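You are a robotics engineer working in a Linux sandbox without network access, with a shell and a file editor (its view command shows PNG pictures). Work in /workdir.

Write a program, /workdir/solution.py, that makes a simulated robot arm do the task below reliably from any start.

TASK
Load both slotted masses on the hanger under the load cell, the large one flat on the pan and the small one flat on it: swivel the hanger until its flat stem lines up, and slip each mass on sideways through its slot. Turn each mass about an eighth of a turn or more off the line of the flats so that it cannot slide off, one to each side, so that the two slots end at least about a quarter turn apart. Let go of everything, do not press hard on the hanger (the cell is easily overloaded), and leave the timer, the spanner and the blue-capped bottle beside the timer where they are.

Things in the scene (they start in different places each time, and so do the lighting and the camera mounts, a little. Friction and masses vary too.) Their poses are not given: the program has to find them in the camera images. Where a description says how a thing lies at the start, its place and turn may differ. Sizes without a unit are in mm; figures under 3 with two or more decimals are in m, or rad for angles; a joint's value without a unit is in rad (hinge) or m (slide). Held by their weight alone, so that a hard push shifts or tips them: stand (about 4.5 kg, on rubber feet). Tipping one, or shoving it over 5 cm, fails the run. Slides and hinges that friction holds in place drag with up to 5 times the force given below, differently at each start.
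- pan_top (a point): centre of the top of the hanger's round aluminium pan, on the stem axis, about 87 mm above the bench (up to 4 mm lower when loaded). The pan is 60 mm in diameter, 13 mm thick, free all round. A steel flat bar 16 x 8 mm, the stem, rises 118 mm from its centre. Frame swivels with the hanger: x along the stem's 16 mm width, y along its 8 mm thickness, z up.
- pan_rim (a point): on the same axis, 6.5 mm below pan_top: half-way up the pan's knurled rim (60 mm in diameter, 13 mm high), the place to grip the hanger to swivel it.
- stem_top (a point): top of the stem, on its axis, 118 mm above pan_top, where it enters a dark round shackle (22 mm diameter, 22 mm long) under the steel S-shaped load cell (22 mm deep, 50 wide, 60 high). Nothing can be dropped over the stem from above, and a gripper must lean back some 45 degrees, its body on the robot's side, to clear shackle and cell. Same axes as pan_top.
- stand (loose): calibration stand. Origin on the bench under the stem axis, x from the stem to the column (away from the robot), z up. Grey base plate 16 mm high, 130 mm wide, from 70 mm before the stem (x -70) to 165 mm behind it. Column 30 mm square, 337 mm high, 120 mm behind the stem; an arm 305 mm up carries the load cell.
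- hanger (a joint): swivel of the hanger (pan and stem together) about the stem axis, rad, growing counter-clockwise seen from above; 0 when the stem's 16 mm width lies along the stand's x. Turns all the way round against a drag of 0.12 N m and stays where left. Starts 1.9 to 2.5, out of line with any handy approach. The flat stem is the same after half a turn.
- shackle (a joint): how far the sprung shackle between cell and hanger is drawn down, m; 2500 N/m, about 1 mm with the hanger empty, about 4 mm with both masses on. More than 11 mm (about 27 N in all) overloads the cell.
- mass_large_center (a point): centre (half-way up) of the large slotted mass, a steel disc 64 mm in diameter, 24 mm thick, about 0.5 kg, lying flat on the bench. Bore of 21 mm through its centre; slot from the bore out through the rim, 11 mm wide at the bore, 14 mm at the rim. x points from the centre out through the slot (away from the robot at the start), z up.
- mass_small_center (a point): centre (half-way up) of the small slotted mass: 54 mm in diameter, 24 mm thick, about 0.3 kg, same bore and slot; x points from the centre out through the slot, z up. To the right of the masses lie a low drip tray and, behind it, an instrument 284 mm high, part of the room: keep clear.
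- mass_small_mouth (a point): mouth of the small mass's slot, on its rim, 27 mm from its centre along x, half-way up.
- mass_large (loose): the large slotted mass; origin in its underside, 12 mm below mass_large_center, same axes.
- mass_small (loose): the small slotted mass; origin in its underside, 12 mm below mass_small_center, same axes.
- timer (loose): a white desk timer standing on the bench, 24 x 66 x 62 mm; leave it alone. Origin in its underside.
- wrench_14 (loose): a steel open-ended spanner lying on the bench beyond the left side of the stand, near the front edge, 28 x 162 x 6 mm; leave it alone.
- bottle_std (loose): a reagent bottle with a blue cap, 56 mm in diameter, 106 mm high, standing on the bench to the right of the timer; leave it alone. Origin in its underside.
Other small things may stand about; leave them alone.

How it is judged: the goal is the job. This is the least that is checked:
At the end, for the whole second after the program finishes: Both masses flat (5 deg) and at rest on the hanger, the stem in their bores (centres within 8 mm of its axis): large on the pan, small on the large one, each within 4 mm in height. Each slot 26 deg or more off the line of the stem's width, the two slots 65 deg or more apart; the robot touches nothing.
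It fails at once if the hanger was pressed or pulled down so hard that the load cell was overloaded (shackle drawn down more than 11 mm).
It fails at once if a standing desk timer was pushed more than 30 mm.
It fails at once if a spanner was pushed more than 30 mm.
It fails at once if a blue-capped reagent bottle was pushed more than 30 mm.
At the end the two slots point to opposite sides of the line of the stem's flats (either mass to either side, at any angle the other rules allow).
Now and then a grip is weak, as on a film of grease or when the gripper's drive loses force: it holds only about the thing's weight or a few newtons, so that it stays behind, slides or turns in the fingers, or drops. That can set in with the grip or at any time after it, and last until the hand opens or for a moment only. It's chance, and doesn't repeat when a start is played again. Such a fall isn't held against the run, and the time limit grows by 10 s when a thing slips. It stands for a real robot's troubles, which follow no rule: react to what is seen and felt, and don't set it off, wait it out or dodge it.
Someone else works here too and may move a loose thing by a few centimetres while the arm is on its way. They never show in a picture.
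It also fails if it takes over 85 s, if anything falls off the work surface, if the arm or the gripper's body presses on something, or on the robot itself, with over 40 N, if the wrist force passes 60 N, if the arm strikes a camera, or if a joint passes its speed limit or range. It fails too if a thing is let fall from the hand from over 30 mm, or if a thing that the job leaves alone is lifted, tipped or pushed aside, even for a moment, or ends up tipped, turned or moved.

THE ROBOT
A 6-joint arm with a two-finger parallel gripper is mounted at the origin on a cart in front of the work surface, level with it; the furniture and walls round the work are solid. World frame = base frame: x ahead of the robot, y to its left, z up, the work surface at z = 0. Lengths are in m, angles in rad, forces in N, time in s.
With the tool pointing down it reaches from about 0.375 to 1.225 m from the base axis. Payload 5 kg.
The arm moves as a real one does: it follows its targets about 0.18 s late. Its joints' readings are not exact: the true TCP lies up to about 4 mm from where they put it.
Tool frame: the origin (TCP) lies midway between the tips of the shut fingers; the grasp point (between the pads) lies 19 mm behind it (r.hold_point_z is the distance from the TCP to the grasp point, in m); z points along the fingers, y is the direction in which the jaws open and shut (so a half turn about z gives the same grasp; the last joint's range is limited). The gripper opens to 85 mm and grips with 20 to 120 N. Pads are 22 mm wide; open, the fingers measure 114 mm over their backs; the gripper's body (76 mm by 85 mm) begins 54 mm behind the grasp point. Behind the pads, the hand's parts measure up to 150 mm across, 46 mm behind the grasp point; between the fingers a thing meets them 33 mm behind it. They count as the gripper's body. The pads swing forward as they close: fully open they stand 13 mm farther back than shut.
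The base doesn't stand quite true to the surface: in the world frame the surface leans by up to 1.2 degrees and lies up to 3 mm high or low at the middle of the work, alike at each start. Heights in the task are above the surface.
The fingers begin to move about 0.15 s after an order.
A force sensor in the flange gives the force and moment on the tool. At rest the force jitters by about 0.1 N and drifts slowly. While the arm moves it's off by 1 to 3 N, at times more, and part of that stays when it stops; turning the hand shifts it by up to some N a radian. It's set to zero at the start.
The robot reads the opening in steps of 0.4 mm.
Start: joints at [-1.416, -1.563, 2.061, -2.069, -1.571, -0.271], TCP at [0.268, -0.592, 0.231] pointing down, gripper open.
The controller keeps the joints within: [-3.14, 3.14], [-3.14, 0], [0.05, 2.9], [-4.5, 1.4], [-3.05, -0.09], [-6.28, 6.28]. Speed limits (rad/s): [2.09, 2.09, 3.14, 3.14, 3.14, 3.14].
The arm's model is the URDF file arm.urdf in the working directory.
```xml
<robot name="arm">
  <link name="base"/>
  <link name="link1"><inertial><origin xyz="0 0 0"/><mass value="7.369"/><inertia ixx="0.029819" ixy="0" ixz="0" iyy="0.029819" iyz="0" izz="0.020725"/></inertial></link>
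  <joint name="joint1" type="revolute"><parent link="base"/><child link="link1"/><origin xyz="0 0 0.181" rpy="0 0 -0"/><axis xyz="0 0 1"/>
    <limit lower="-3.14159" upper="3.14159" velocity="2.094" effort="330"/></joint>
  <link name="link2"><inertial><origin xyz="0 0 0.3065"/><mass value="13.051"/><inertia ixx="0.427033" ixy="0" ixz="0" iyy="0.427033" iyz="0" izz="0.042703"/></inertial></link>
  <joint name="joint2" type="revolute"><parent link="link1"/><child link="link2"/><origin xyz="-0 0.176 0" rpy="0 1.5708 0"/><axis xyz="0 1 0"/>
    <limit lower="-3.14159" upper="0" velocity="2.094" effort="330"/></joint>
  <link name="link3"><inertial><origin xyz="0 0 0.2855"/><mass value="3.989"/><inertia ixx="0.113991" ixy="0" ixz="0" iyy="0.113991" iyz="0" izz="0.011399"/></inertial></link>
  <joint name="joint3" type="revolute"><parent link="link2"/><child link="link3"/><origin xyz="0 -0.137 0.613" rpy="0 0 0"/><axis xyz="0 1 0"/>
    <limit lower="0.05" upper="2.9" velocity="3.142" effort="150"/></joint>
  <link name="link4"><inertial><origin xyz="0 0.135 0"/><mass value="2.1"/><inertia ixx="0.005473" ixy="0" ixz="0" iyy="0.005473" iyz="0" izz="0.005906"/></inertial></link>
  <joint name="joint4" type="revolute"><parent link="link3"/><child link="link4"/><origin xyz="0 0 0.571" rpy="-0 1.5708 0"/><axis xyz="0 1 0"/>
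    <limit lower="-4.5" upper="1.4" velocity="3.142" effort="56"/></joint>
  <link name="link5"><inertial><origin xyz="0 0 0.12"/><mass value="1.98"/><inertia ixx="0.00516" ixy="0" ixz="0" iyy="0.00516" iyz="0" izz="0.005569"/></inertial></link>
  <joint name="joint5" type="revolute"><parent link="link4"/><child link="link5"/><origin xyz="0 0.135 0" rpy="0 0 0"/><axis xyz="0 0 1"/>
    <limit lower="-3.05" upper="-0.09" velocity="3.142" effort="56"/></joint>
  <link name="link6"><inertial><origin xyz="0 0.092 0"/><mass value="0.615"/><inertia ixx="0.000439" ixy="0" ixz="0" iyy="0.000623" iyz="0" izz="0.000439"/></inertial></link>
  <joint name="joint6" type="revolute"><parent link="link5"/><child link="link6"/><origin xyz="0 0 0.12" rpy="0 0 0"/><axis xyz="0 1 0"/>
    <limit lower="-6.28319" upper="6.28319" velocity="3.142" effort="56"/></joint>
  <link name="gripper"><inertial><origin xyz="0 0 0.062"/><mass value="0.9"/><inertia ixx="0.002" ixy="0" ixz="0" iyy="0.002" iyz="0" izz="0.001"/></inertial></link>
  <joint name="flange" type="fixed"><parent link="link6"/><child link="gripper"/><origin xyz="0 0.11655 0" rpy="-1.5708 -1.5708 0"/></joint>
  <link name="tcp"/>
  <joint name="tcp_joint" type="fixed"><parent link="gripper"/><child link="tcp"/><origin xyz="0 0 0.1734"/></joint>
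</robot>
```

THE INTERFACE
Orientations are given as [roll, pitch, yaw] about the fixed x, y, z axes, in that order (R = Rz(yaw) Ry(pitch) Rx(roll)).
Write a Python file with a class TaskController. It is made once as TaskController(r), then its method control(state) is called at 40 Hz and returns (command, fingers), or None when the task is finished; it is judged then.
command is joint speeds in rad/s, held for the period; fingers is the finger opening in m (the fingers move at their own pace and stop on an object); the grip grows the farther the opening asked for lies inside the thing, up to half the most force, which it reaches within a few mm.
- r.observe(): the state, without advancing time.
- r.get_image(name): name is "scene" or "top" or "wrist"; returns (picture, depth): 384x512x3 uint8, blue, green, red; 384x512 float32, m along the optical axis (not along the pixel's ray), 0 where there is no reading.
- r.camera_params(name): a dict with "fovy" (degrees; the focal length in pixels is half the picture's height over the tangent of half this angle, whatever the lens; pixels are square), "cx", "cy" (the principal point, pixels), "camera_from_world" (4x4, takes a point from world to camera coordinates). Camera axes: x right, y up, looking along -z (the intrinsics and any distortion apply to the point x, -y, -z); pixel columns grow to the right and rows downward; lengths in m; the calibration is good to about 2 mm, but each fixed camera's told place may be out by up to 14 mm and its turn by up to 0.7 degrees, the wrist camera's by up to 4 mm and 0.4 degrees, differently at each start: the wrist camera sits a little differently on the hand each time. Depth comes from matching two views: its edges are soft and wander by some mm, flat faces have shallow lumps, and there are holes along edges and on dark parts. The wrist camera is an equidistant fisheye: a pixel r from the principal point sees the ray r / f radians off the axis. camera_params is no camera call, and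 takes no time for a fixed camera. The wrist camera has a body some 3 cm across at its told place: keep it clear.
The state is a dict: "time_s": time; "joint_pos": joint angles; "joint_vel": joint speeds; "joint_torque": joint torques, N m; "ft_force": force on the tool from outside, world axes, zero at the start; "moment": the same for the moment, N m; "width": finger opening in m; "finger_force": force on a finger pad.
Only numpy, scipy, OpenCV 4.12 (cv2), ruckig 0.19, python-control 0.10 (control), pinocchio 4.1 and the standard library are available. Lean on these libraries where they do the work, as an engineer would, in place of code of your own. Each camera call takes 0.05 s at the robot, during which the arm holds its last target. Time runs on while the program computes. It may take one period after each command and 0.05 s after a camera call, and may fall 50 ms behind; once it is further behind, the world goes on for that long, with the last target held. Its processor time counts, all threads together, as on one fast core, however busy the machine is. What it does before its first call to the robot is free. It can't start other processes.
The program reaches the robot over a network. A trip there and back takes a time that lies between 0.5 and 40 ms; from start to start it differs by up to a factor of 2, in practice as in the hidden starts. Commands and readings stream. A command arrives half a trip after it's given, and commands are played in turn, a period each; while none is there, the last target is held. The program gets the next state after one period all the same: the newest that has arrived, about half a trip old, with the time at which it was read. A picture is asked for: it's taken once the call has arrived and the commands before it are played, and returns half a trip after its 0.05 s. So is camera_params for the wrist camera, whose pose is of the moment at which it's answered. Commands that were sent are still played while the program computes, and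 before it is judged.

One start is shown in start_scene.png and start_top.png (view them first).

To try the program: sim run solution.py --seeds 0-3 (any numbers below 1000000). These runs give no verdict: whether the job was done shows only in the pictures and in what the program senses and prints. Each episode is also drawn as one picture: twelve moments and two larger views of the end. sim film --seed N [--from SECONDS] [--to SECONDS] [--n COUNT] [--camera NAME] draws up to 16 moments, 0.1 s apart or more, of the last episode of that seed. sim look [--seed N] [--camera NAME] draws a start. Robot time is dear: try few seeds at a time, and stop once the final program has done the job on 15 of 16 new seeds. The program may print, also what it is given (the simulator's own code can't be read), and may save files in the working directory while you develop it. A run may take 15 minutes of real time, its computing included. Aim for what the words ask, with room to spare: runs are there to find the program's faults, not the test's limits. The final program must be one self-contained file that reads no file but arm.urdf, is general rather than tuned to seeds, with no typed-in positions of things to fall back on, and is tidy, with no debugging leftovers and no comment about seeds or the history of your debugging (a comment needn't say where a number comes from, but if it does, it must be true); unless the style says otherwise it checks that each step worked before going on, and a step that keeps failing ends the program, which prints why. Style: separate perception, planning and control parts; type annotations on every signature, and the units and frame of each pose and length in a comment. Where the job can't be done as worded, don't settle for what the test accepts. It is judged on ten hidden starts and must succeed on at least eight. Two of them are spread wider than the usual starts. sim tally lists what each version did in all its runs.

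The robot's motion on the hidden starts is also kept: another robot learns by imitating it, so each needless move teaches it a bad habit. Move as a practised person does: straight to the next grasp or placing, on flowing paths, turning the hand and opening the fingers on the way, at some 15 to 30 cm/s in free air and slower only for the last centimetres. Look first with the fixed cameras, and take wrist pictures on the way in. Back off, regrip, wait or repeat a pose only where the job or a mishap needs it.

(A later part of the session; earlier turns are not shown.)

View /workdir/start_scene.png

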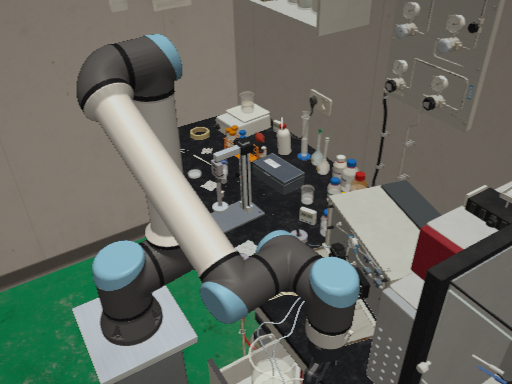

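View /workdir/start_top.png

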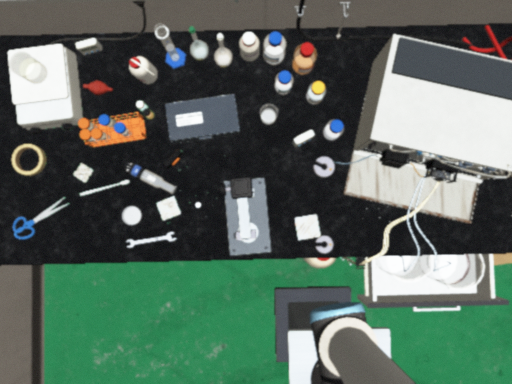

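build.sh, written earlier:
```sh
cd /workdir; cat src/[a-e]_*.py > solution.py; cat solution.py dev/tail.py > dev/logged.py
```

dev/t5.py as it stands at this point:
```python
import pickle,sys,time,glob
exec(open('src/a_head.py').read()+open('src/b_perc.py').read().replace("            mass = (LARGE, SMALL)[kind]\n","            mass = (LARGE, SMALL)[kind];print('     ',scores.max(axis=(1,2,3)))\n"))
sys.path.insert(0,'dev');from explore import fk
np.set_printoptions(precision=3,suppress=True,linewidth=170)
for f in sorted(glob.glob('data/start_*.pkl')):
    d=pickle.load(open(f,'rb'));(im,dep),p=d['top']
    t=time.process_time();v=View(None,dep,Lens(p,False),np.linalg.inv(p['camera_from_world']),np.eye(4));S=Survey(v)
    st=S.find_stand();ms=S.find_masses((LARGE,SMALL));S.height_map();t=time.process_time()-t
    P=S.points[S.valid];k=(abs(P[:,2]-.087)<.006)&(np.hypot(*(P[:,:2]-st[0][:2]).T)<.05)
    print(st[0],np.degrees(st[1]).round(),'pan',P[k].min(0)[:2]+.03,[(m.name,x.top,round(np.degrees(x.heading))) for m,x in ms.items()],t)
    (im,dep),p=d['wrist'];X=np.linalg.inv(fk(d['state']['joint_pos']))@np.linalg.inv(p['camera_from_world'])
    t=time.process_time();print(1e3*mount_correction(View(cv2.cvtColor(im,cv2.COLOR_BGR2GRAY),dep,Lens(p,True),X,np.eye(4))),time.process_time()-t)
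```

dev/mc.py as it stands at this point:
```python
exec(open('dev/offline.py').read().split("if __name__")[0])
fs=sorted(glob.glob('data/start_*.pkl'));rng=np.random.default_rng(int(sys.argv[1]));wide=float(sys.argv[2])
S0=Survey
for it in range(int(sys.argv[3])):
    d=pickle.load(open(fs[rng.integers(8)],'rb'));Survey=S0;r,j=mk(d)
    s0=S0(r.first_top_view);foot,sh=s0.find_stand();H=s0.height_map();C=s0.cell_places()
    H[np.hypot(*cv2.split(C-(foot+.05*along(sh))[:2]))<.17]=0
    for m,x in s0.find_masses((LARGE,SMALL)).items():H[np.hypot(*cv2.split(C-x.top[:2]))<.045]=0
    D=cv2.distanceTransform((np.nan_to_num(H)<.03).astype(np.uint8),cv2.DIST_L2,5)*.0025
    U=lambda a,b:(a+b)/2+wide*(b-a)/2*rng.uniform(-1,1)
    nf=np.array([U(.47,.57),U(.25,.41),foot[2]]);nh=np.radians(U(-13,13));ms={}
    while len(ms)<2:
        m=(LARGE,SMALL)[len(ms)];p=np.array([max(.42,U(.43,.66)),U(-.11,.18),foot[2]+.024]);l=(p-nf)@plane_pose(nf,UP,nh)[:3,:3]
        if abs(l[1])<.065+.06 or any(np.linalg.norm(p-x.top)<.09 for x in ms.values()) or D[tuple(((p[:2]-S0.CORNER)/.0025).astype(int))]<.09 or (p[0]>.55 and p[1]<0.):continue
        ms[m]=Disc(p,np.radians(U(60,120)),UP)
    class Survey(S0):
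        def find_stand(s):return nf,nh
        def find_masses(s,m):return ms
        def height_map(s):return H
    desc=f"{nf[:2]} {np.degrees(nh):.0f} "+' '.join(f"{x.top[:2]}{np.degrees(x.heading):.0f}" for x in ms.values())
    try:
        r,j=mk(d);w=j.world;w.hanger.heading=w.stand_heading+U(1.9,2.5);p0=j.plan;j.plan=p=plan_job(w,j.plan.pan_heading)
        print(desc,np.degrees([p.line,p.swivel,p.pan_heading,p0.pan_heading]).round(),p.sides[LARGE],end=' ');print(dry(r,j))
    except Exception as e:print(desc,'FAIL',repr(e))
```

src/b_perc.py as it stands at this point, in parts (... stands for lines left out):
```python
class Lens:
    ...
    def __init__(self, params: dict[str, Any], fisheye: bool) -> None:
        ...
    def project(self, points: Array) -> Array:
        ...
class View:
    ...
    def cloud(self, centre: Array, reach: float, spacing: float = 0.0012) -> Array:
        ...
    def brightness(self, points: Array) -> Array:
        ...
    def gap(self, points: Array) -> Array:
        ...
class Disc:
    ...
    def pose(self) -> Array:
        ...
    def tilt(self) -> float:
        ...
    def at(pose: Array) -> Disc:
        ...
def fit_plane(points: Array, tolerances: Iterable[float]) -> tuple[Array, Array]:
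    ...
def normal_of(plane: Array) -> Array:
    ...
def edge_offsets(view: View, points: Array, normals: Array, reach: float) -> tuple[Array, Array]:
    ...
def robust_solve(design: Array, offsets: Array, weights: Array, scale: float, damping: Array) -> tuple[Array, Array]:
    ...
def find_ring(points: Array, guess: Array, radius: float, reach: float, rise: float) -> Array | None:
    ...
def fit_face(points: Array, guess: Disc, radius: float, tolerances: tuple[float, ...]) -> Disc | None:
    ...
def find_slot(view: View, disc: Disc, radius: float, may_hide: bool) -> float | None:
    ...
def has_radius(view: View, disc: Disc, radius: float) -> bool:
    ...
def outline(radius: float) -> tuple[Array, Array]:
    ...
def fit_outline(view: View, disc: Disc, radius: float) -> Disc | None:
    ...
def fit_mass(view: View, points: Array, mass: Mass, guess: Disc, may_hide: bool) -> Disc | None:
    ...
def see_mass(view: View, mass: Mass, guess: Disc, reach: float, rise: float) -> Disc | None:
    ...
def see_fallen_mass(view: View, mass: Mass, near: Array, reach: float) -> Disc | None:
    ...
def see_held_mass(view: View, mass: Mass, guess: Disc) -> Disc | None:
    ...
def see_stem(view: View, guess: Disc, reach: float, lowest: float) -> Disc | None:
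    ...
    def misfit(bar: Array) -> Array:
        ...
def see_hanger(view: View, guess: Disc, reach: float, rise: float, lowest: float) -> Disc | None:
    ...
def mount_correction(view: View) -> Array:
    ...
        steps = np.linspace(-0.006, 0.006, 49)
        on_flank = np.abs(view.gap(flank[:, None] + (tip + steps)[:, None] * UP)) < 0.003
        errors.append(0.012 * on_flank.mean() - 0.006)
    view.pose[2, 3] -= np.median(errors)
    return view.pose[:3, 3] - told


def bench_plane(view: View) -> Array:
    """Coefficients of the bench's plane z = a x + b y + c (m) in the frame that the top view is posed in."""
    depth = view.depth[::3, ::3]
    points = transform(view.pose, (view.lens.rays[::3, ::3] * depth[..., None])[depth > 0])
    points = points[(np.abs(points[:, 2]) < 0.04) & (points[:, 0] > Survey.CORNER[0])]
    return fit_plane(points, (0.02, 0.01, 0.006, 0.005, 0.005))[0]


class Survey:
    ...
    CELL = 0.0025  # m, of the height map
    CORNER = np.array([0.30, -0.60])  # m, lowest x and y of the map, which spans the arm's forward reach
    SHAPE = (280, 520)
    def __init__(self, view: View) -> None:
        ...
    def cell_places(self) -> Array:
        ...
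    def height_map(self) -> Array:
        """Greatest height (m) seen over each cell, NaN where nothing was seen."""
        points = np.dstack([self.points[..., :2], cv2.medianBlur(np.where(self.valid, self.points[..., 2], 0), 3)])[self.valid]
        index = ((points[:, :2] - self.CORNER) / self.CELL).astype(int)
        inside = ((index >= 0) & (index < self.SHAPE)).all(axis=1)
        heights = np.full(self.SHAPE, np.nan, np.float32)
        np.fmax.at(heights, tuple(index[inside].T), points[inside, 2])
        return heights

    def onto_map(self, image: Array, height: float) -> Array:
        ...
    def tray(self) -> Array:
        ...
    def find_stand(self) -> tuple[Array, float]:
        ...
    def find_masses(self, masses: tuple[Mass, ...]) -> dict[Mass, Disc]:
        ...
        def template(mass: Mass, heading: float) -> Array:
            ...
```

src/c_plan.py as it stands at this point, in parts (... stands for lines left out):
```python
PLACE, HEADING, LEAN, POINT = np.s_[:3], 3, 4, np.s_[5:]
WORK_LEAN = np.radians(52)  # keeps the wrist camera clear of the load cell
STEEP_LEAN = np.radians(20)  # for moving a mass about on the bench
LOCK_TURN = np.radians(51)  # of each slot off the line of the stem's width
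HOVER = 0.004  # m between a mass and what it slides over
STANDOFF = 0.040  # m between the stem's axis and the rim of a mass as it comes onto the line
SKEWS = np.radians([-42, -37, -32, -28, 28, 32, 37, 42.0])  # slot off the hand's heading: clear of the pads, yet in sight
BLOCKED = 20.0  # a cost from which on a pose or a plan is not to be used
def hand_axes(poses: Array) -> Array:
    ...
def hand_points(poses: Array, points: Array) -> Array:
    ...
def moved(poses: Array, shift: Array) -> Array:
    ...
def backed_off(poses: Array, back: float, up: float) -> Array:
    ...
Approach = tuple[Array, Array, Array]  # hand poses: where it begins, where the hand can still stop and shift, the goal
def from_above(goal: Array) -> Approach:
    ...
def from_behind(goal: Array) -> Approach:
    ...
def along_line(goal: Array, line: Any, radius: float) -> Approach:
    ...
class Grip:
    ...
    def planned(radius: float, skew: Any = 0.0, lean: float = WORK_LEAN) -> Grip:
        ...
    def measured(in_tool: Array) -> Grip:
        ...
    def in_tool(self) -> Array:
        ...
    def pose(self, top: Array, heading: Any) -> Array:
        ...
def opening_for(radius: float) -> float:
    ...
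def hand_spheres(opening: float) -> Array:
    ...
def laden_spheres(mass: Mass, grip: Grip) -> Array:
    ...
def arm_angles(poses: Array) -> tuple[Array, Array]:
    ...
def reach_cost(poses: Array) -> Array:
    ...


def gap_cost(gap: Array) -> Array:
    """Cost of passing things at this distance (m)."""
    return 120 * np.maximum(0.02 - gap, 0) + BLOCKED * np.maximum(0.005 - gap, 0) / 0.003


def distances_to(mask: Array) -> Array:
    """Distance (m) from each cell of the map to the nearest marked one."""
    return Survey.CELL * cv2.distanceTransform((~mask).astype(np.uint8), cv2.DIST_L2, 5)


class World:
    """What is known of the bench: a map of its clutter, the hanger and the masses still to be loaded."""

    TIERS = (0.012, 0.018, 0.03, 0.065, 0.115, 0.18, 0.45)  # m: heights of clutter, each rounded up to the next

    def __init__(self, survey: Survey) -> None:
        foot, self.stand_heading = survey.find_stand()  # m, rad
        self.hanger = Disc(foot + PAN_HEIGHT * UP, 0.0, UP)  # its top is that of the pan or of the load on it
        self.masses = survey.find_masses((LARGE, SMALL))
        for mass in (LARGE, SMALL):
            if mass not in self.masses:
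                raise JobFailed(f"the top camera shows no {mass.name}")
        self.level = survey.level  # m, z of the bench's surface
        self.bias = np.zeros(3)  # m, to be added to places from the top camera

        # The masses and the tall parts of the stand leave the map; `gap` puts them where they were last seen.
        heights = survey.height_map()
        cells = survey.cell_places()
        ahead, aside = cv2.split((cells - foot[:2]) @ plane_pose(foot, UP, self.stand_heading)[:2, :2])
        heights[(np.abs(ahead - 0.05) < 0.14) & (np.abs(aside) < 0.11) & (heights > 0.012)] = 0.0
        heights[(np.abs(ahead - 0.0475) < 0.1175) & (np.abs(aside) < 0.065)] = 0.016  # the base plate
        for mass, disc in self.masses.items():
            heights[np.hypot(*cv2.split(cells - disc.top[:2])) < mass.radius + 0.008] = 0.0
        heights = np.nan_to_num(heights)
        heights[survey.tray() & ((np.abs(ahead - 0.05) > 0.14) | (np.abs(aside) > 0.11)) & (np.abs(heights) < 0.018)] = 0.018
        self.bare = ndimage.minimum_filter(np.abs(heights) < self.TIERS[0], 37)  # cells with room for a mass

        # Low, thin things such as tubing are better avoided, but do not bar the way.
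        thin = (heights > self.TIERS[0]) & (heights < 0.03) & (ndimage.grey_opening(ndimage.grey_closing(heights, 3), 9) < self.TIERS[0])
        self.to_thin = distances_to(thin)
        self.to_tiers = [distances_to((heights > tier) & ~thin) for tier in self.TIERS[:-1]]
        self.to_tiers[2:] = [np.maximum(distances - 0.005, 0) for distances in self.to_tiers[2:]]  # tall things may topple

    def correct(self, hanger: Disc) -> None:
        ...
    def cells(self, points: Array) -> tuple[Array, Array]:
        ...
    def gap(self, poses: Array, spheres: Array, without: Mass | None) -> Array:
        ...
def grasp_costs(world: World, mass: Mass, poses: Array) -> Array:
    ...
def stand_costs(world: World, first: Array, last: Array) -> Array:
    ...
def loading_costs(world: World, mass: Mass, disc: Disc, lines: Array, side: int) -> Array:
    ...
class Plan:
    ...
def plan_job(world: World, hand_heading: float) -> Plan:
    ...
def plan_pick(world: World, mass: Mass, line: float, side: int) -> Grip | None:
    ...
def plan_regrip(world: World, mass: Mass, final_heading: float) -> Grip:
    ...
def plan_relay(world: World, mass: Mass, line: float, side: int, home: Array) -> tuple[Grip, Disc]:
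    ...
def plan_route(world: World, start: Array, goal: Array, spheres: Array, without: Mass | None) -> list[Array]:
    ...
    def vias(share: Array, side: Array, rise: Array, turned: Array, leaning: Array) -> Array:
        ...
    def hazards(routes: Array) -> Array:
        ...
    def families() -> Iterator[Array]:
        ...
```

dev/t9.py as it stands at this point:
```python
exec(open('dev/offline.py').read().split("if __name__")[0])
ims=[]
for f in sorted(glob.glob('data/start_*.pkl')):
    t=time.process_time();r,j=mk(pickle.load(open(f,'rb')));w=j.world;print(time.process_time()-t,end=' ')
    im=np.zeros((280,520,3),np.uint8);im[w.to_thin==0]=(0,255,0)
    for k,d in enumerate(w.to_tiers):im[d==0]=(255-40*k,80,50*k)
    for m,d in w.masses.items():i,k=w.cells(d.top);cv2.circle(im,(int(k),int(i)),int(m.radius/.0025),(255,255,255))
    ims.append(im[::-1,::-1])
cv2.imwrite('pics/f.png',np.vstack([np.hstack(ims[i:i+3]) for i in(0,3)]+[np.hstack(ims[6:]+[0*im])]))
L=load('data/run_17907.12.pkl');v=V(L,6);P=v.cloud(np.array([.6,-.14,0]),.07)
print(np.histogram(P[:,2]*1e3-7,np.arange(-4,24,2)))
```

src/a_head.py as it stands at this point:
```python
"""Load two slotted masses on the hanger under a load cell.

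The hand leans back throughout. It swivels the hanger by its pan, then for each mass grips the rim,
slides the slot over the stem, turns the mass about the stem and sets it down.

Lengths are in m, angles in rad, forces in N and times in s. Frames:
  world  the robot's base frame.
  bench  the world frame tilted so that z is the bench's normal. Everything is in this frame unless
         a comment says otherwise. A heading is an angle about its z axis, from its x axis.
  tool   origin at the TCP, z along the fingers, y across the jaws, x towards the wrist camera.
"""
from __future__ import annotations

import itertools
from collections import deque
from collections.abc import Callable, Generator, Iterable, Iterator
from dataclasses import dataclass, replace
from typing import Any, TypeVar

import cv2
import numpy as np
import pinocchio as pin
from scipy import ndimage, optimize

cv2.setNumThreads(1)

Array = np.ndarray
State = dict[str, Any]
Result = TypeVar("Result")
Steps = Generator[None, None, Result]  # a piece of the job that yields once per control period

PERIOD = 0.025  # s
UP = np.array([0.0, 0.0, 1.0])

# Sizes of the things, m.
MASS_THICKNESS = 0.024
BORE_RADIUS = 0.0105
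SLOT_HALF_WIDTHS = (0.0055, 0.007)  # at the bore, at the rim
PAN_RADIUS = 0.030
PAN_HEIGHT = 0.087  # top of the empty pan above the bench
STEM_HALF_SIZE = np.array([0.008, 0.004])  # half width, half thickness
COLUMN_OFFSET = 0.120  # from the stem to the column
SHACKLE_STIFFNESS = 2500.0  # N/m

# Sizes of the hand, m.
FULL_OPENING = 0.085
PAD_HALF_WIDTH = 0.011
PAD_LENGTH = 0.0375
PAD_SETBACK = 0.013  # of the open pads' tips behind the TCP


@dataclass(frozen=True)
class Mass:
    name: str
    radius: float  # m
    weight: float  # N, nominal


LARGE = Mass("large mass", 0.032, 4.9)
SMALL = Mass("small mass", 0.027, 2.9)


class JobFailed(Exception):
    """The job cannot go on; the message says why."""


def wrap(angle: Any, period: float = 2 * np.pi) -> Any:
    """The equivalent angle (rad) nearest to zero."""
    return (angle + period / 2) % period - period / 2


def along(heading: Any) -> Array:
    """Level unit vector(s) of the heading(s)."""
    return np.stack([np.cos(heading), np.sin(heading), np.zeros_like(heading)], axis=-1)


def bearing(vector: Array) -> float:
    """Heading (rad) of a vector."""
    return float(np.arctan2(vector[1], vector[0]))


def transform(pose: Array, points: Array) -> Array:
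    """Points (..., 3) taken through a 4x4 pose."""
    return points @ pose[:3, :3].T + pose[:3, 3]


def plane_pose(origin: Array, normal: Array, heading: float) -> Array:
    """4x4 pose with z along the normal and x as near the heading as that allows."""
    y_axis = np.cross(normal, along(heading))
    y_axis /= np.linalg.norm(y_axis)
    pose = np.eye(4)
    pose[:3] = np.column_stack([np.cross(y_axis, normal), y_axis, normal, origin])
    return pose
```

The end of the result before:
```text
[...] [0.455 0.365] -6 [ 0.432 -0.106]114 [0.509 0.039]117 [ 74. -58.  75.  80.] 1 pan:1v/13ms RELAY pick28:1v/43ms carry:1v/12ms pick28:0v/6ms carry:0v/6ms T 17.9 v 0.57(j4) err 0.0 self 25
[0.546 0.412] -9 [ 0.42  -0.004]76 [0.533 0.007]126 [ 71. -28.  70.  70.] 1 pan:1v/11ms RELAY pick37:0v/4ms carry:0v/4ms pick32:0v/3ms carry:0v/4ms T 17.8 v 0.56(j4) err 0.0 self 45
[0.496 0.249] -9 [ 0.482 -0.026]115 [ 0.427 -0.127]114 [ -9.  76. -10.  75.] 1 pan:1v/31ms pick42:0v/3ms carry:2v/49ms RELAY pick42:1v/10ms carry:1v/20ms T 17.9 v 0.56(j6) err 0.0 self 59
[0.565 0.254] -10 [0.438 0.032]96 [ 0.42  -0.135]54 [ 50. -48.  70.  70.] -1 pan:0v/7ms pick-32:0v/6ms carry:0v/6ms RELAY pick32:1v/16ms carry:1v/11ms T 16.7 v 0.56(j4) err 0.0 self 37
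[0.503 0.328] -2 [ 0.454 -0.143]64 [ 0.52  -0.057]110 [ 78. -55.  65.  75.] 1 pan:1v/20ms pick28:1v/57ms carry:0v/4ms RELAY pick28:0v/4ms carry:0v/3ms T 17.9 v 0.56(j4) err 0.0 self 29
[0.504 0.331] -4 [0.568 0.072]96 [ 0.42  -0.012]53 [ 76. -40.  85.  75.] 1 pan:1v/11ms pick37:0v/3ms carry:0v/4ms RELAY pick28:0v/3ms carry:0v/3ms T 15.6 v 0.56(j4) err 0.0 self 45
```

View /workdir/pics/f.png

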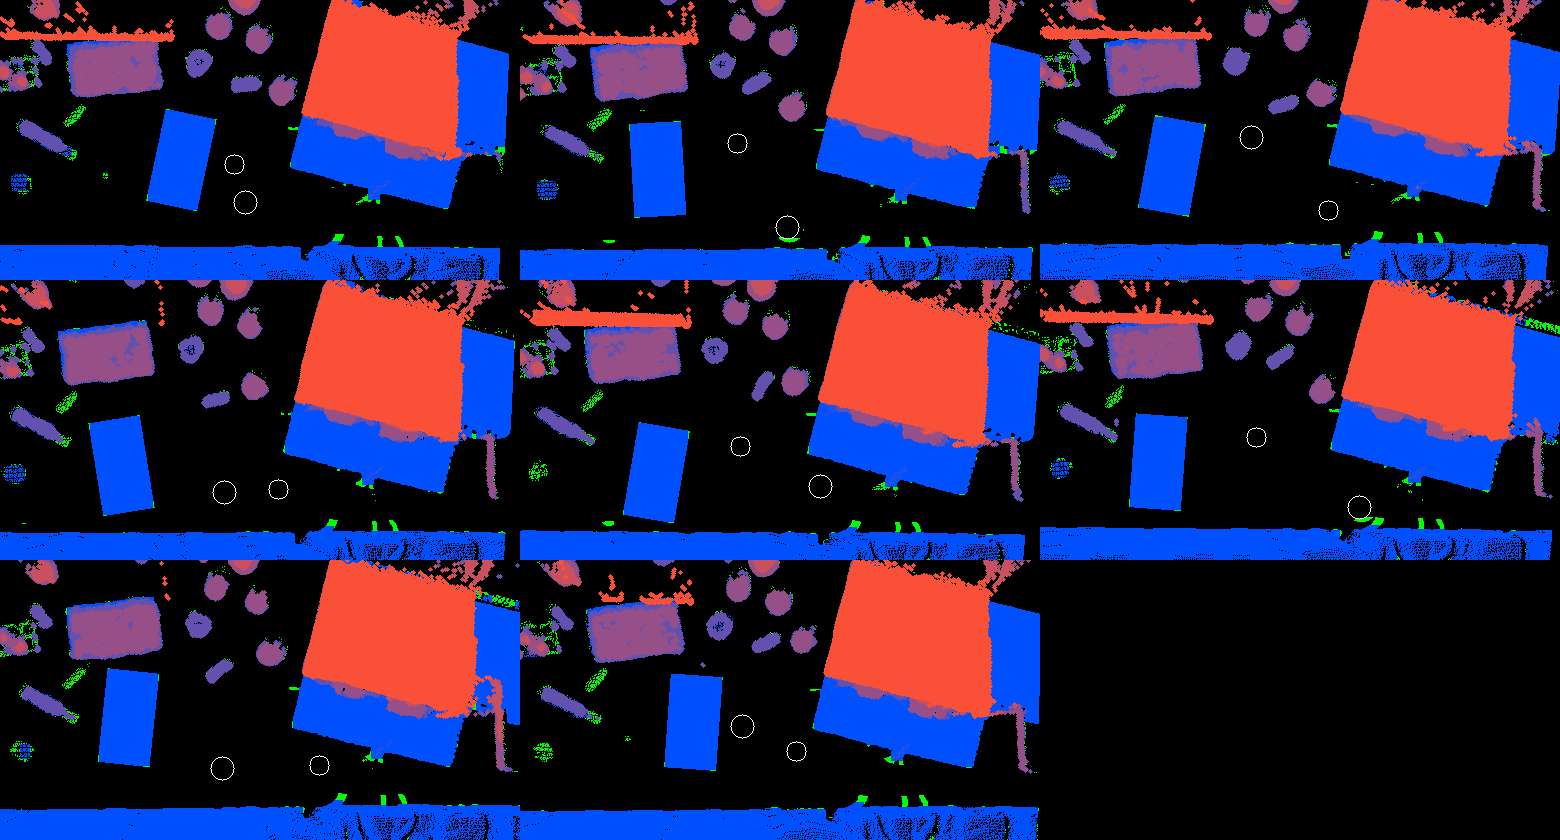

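```bash
cd /workdir; python - <<'E'
s=open('src/b_perc.py').read()
old=s[s.index("    def tray("):s.index("    def find_stand(")]
s=s.replace(old,'''    def low_ground(self) -> Array:
        """Cells where the camera sees the bench or something lower than a mass."""
        low = cv2.morphologyEx((self.valid & (np.abs(self.points[..., 2]) < 0.03)).astype(np.uint8), cv2.MORPH_CLOSE, np.ones((11, 11)))
        return self.onto_map(low, 0.01) > 0

    def tray(self) -> Array:
        """Cells of wide, low, light areas on the dark bench: the drip tray shows poorly in the heights."""
        grey, low = self.onto_map(self.view.grey, 0.01), self.low_ground()
        light = low & (grey > np.median(grey[low]) + 50)
        cores = distances_to(~ndimage.binary_closing(light)) > 0.05
        return light & (distances_to(cores) < 0.08)

''')
s=s.replace('''def bench_plane(''','''def distances_to(cells: Array) -> Array:
    """Distance (m) from each cell of the survey's map to the nearest marked one."""
    return Survey.CELL * cv2.distanceTransform((~cells).astype(np.uint8), cv2.DIST_L2, 5)


def bench_plane(''')
open('src/b_perc.py','w').write(s)
s=open('src/c_plan.py').read()
s=s.replace(s[s.index("def distances_to("):s.index("class World:")],"")
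s=s.replace("self.bare = ndimage.minimum_filter(np.abs(heights) < self.TIERS[0], 37)  # cells","self.bare = distances_to(~survey.low_ground() | (heights > self.TIERS[0])) > 0.05  # cells")
open('src/c_plan.py','w').write(s)
s=open('dev/mc.py').read()
s=s.replace("    U=lambda","    DT=distances_to(s0.tray()&(C[...,1]<.1))\n    U=lambda").replace("or (p[0]>.55 and p[1]<0.)","or DT[tuple(((p[:2]-S0.CORNER)/.0025).astype(int))]<.06")
s=s.replace("        def height_map(s):return H","        def height_map(s):return H\n        def tray(s):return DT==0")
open('dev/mc.py','w').write(s)
s=open('dev/t9.py').read()
s=s.replace("im[w.to_thin==0]","im[w.bare]=60;im[w.to_thin==0]")
open('dev/t9.py','w').write(s)
E
sh dev/build.sh; export OMP_NUM_THREADS=1; python dev/t9.py; python dev/offline.py >/tmp/o0 & python dev/mc.py 1 1 30 > /tmp/o1 & python dev/mc.py 2 1.35 30 > /tmp/o2 & python dev/mc.py 3 1.35 30 >/tmp/o3; wait;  for f in 0 1 2 3; do echo; cat /tmp/o$f| grep -E 'FAIL|RELAY|2v|err [1-9]|self (-|[0-9]$|1[0-9]$)'; done
```

View /workdir/pics/f.png

```text
0.5914010459999999 0.5657883179999998 0.5695782679999999 0.569677386 0.5778507029999997 0.5743794359999992 0.5672545170000003 0.5637067629999999 (array([   2,  894, 1411,   72, 3969, 5154,  159,  147,  156,  224,  482,   33,    3]), array([-4, -2,  0,  2,  4,  6,  8, 10, 12, 14, 16, 18, 20, 22]))

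[0.546 0.269] -4 [ 76. -29.  75.  85.] 1 pan:0v/7ms pick32:0v/5ms carry:0v/6ms pick28:0v/6ms carry:0v/6ms T 14.0 v 0.55(j4) err 0.0 self 19
[0.546 0.269] -4 [ 76. -63.  85.  85.] 1 pan:0v/7ms pick32:0v/6ms carry:0v/6ms pick28:0v/6ms carry:0v/5ms T 15.0 v 0.56(j4) err 0.0 self 19

[0.489 0.313] -7 [0.59  0.041]79 [0.521 0.163]72 [-17.  27. -15.   0.] 1 pan:1v/62ms pick32:1v/51ms carry:2v/105ms pick-28:1v/37ms carry:2v/72ms T 18.7 v 0.56(j4) err 0.0 self 42
[0.475 0.284] -9 [ 0.446 -0.087]76 [0.563 0.124]76 [-9. 61. -5.  5.] 1 pan:1v/65ms pick32:1v/10ms carry:2v/70ms pick28:1v/33ms carry:2v/125ms T 18.8 v 0.55(j6) err 0.0 self 26

[0.482 0.244] -16 [ 0.443 -0.09 ]98 [0.53 0.03]100 [-26.  44. -45. -45.] 1 pan:2v/227ms pick37:2v/84ms carry:2v/49ms pick28:1v/48ms carry:2v/66ms T 21.2 v 0.56(j4) err 0.0 self 32
[0.472 0.267] -2 [0.484 0.079]73 [ 0.42  -0.079]95 [ 78. -59. -10. -10.] 1 pan:1v/80ms pick28:2v/260ms carry:0v/6ms pick28:0v/6ms carry:0v/6ms T 17.5 v 0.56(j6) err 0.0 self 15
[0.54  0.428] -12 [0.551 0.105]89 [0.673 0.128]121 [ 68. -28.  65.  70.] 1 pan:1v/20ms pick37:0v/4ms carry:0v/4ms RELAY pick37:0v/4ms carry:0v/4ms T 15.9 v 0.53(j4) err 0.0 self 68
[0.484 0.258] -13 [ 0.508 -0.007]109 [0.594 0.052]75 [ -3.  66. -10.  -5.] 1 pan:1v/51ms pick42:0v/6ms carry:2v/60ms pick37:1v/86ms carry:1v/62ms T 18.2 v 0.56(j1) err 0.0 self 43
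[0.472 0.288] -5 [0.447 0.145]107 [0.582 0.092]105 [-15.  32.  65.   5.] 1 pan:1v/11ms pick37:0v/5ms carry:2v/165ms pick28:1v/66ms carry:2v/90ms T 18.6 v 0.56(j4) err 0.0 self 57

[0.479 0.329] -13 [0.539 0.049]112 [0.42  0.053]124 [-18.  46.  15.  15.] 1 pan:1v/41ms pick37:0v/7ms carry:2v/115ms pick28:1v/35ms carry:2v/69ms T 20.0 v 0.56(j6) err 0.0 self 53
[0.484 0.279] -11 [0.576 0.029]116 [ 0.432 -0.106]114 [-21.  23. -15. -35.] 1 pan:1v/63ms pick42:1v/36ms carry:2v/86ms pick28:1v/87ms carry:2v/58ms T 20.3 v 0.56(j6) err 0.0 self 41
[0.459 0.308] -6 [0.533 0.007]126 [0.493 0.124]50 [-16.  46. -35. -35.] 1 pan:2v/246ms pick37:1v/72ms carry:2v/121ms pick-28:1v/40ms carry:2v/185ms T 20.7 v 0.57(j4) err 0.0 self 41
[0.486 0.288] -8 [0.617 0.071]123 [0.465 0.076]109 [-3. 68. -5.  5.] 1 pan:1v/78ms pick42:0v/6ms carry:2v/161ms pick32:1v/26ms carry:2v/83ms T 19.2 v 0.56(j4) err 0.0 self 45
[0.46  0.236] -16 [0.505 0.032]86 [ 0.454 -0.143]64 [-26.  27. -80. -50.] 1 pan:2v/522ms pick37:2v/313ms carry:2v/126ms pick28:2v/141ms carry:2v/80ms T 22.1 v 0.56(j4) err 0.0 self 25
```

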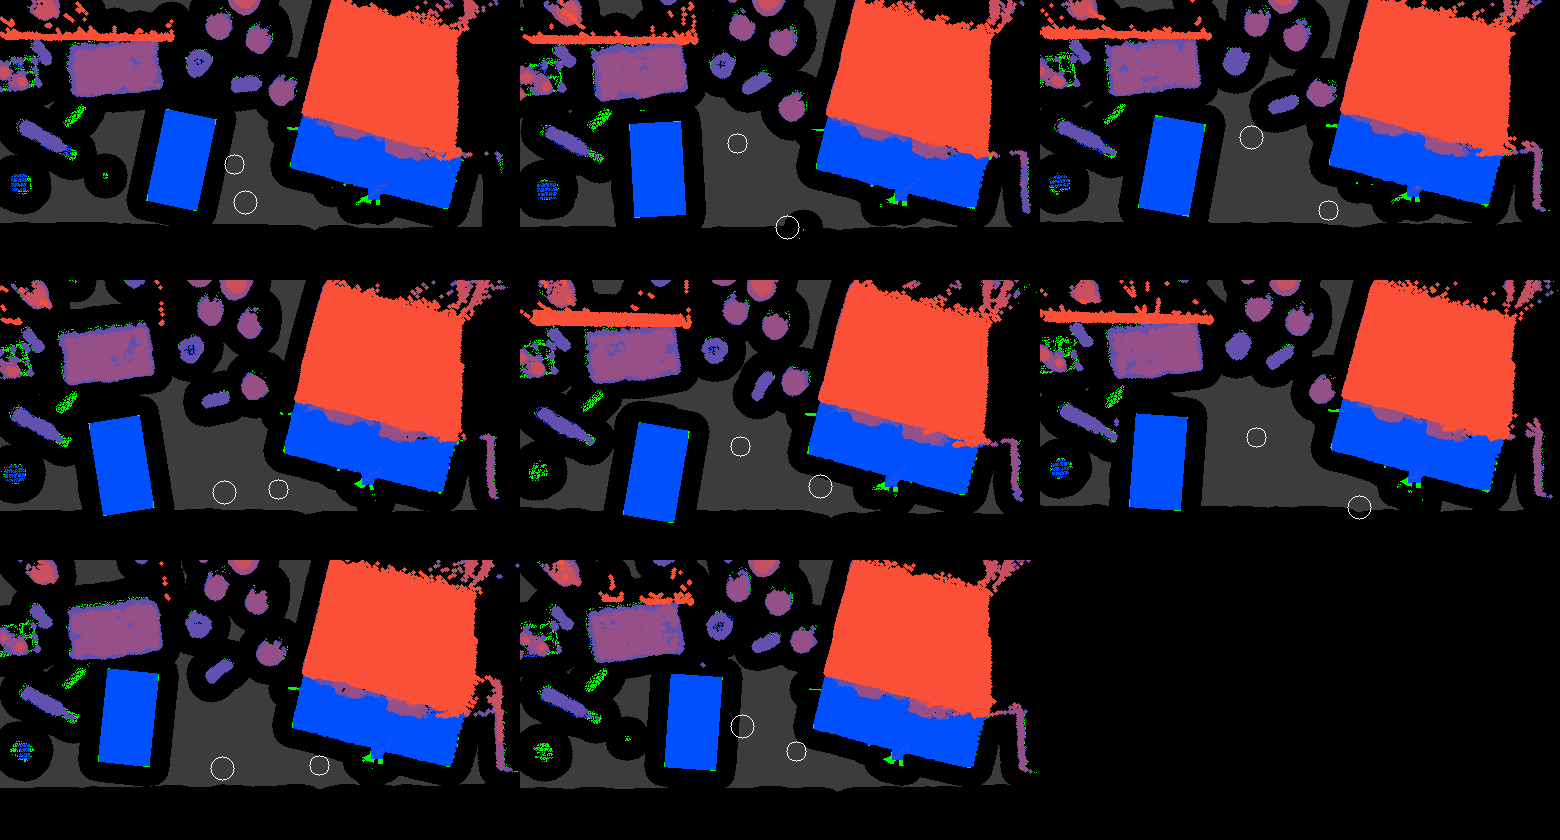

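```bash
cd /workdir; python - <<'E'
s=open('src/b_perc.py').read()
s=s.replace("    def low_ground(self)","    @cached_property\n    def low_ground(self)").replace("self.low_ground()","self.low_ground")
s=s.replace('''    def tray(self) -> Array:
        """Cells of wide, low, light areas on the dark bench: the drip tray shows poorly in the heights."""''','''    def tray(self, apart_from: Array) -> Array:
        """Cells of wide, low, light areas on the dark bench, but for those given: the drip tray shows poorly in depth."""''')
s=s.replace("light = low & (grey","light = low & ~apart_from & (grey")
open('src/b_perc.py','w').write(s)
s=open('src/a_head.py').read()
s=s.replace("from typing","from functools import cached_property\nfrom typing")
open('src/a_head.py','w').write(s)
s=open('src/c_plan.py').read()
old=s[s.index("        heights = survey.height_map()"):s.index("        self.bare =")]
s=s.replace(old,'''        heights, cells = survey.height_map(), survey.cell_places()
        ahead, aside = cv2.split((cells - foot[:2]) @ plane_pose(foot, UP, self.stand_heading)[:2, :2])
        cleared = (np.abs(ahead - 0.05) < 0.14) & (np.abs(aside) < 0.11)
        for mass, disc in self.masses.items():
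            cleared |= np.hypot(*cv2.split(cells - disc.top[:2])) < mass.radius + 0.008
        heights[cleared] = 0.0
        heights[(np.abs(ahead - 0.0475) < 0.1175) & (np.abs(aside) < 0.065)] = 0.016  # the base plate
        heights[survey.tray(cleared) & (heights < 0.018)] = 0.018
''').replace("survey.low_ground()","survey.low_ground")
open('src/c_plan.py','w').write(s)
s=open('src/b_perc.py').read()
s=s.replace("over each cell, NaN where nothing was seen.","over each cell; zero where nothing above the bench was.")
s=s.replace("np.full(self.SHAPE, np.nan, np.float32)","np.zeros(self.SHAPE, np.float32)").replace("np.fmax.at","np.maximum.at")
open('src/b_perc.py','w').write(s)
s=open('dev/mc.py').read()
s=s.replace("s0.tray()&","s0.tray(C[...,1]>.1)&").replace("def tray(s)","def tray(s,a)")
open('dev/mc.py','w').write(s)
E
cat > dev/fault.py <<'E'

_J=[];_ji=Job.__init__
def _ji2(s,r):_ji(s,r);_J.append(s)
Job.__init__=_ji2
_F=dict(todo=list(FAULTS),left=0,val=0);_c3=TaskController.control
def _ctl3(self,st):
    o=_c3(self,st)
    if o is None or not _J:return o
    j=_J[0];r=self.robot
    if _F['todo'] and not _F['left']:
        who,dist,extra,n=_F['todo'][0];R={'L':.032,'S':.027,'P':.03}[who]
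        if abs(r.opening-(2*R-.012))<1e-6 and st['finger_force']>30:
            _F['age']=_F.get('age',0)+1
            if (dist<1 and np.hypot(*(r.hand_pose()[:2]-j.world.hanger.top[:2]))<dist) or (dist>=1 and _F['age']>dist):
                _F.update(left=n,val=st['width']+extra,op=r.opening,age=0);_F['todo'].pop(0);print('FAULT',who,st['time_s'])
    if _F['left']:
        _F['left']-=1
        if r.opening!=_F['op']:_F['left']=0
        else:return o[0],_F['val']
    return o
TaskController.control=_ctl3
E
sh dev/build.sh
mk(){ (cat dev/logged.py; echo "FAULTS=$2"; cat dev/fault.py) > dev/f_$1.py; sim run dev/f_$1.py --seeds $3-$3 > dev/f_$1.txt; }
mk a "[('P',22,.004,200),('L',.022,.003,6),('S',.004,.003,30)]" 7
mk b "[('L',.14,.003,6),('S',.07,.003,6)]" 9
cat dev/f_a.txt dev/f_b.txt
```

```text
seed 7: ran (37.32 s, 0.11 s of it while the program computed)
  peaks (forces smoothed over 0.04 s; joint_speed as a share of its limit): {'wrist_N': 15.84, 'joint_speed': 0.55}
  printed:
    LOG /workdir/data/run_18412.19.pkl
    FAULT P 5.9667
      6.8 s: the stem is still 22 degrees off the line
    FAULT L 14.6583
     15.0 s: the large mass has shifted in the fingers
     21.0 s: the large mass is on, its slot +51 degrees off the line
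    FAULT S 28.025
     30.1 s: the small mass is turned only 25 degrees off the line
     35.5 s: the small mass is on, its slot -51 degrees off the line
seed 7 drawn, picture: /workdir/pics/film_28_7.png
1 run
seed 9: ran (29.06 s, 0.18 s of it while the program computed)
  peaks (forces smoothed over 0.04 s; joint_speed as a share of its limit): {'wrist_N': 17.24, 'joint_speed': 0.54}; upsets: ['mass_large was moved 22 mm at 3.1 s']
  printed:
    LOG /workdir/data/run_18595.61.pkl
      8.5 s: the large mass now lies where the hand has no room
      9.2 s: the large mass has to be laid handier first
    FAULT L 17.975
     18.3 s: the large mass has slipped from its place in the fingers
    Giving up: the large mass is nowhere to be seen lying flat.
seed 9 drawn, picture: /workdir/pics/film_29_9.png
1 run
```

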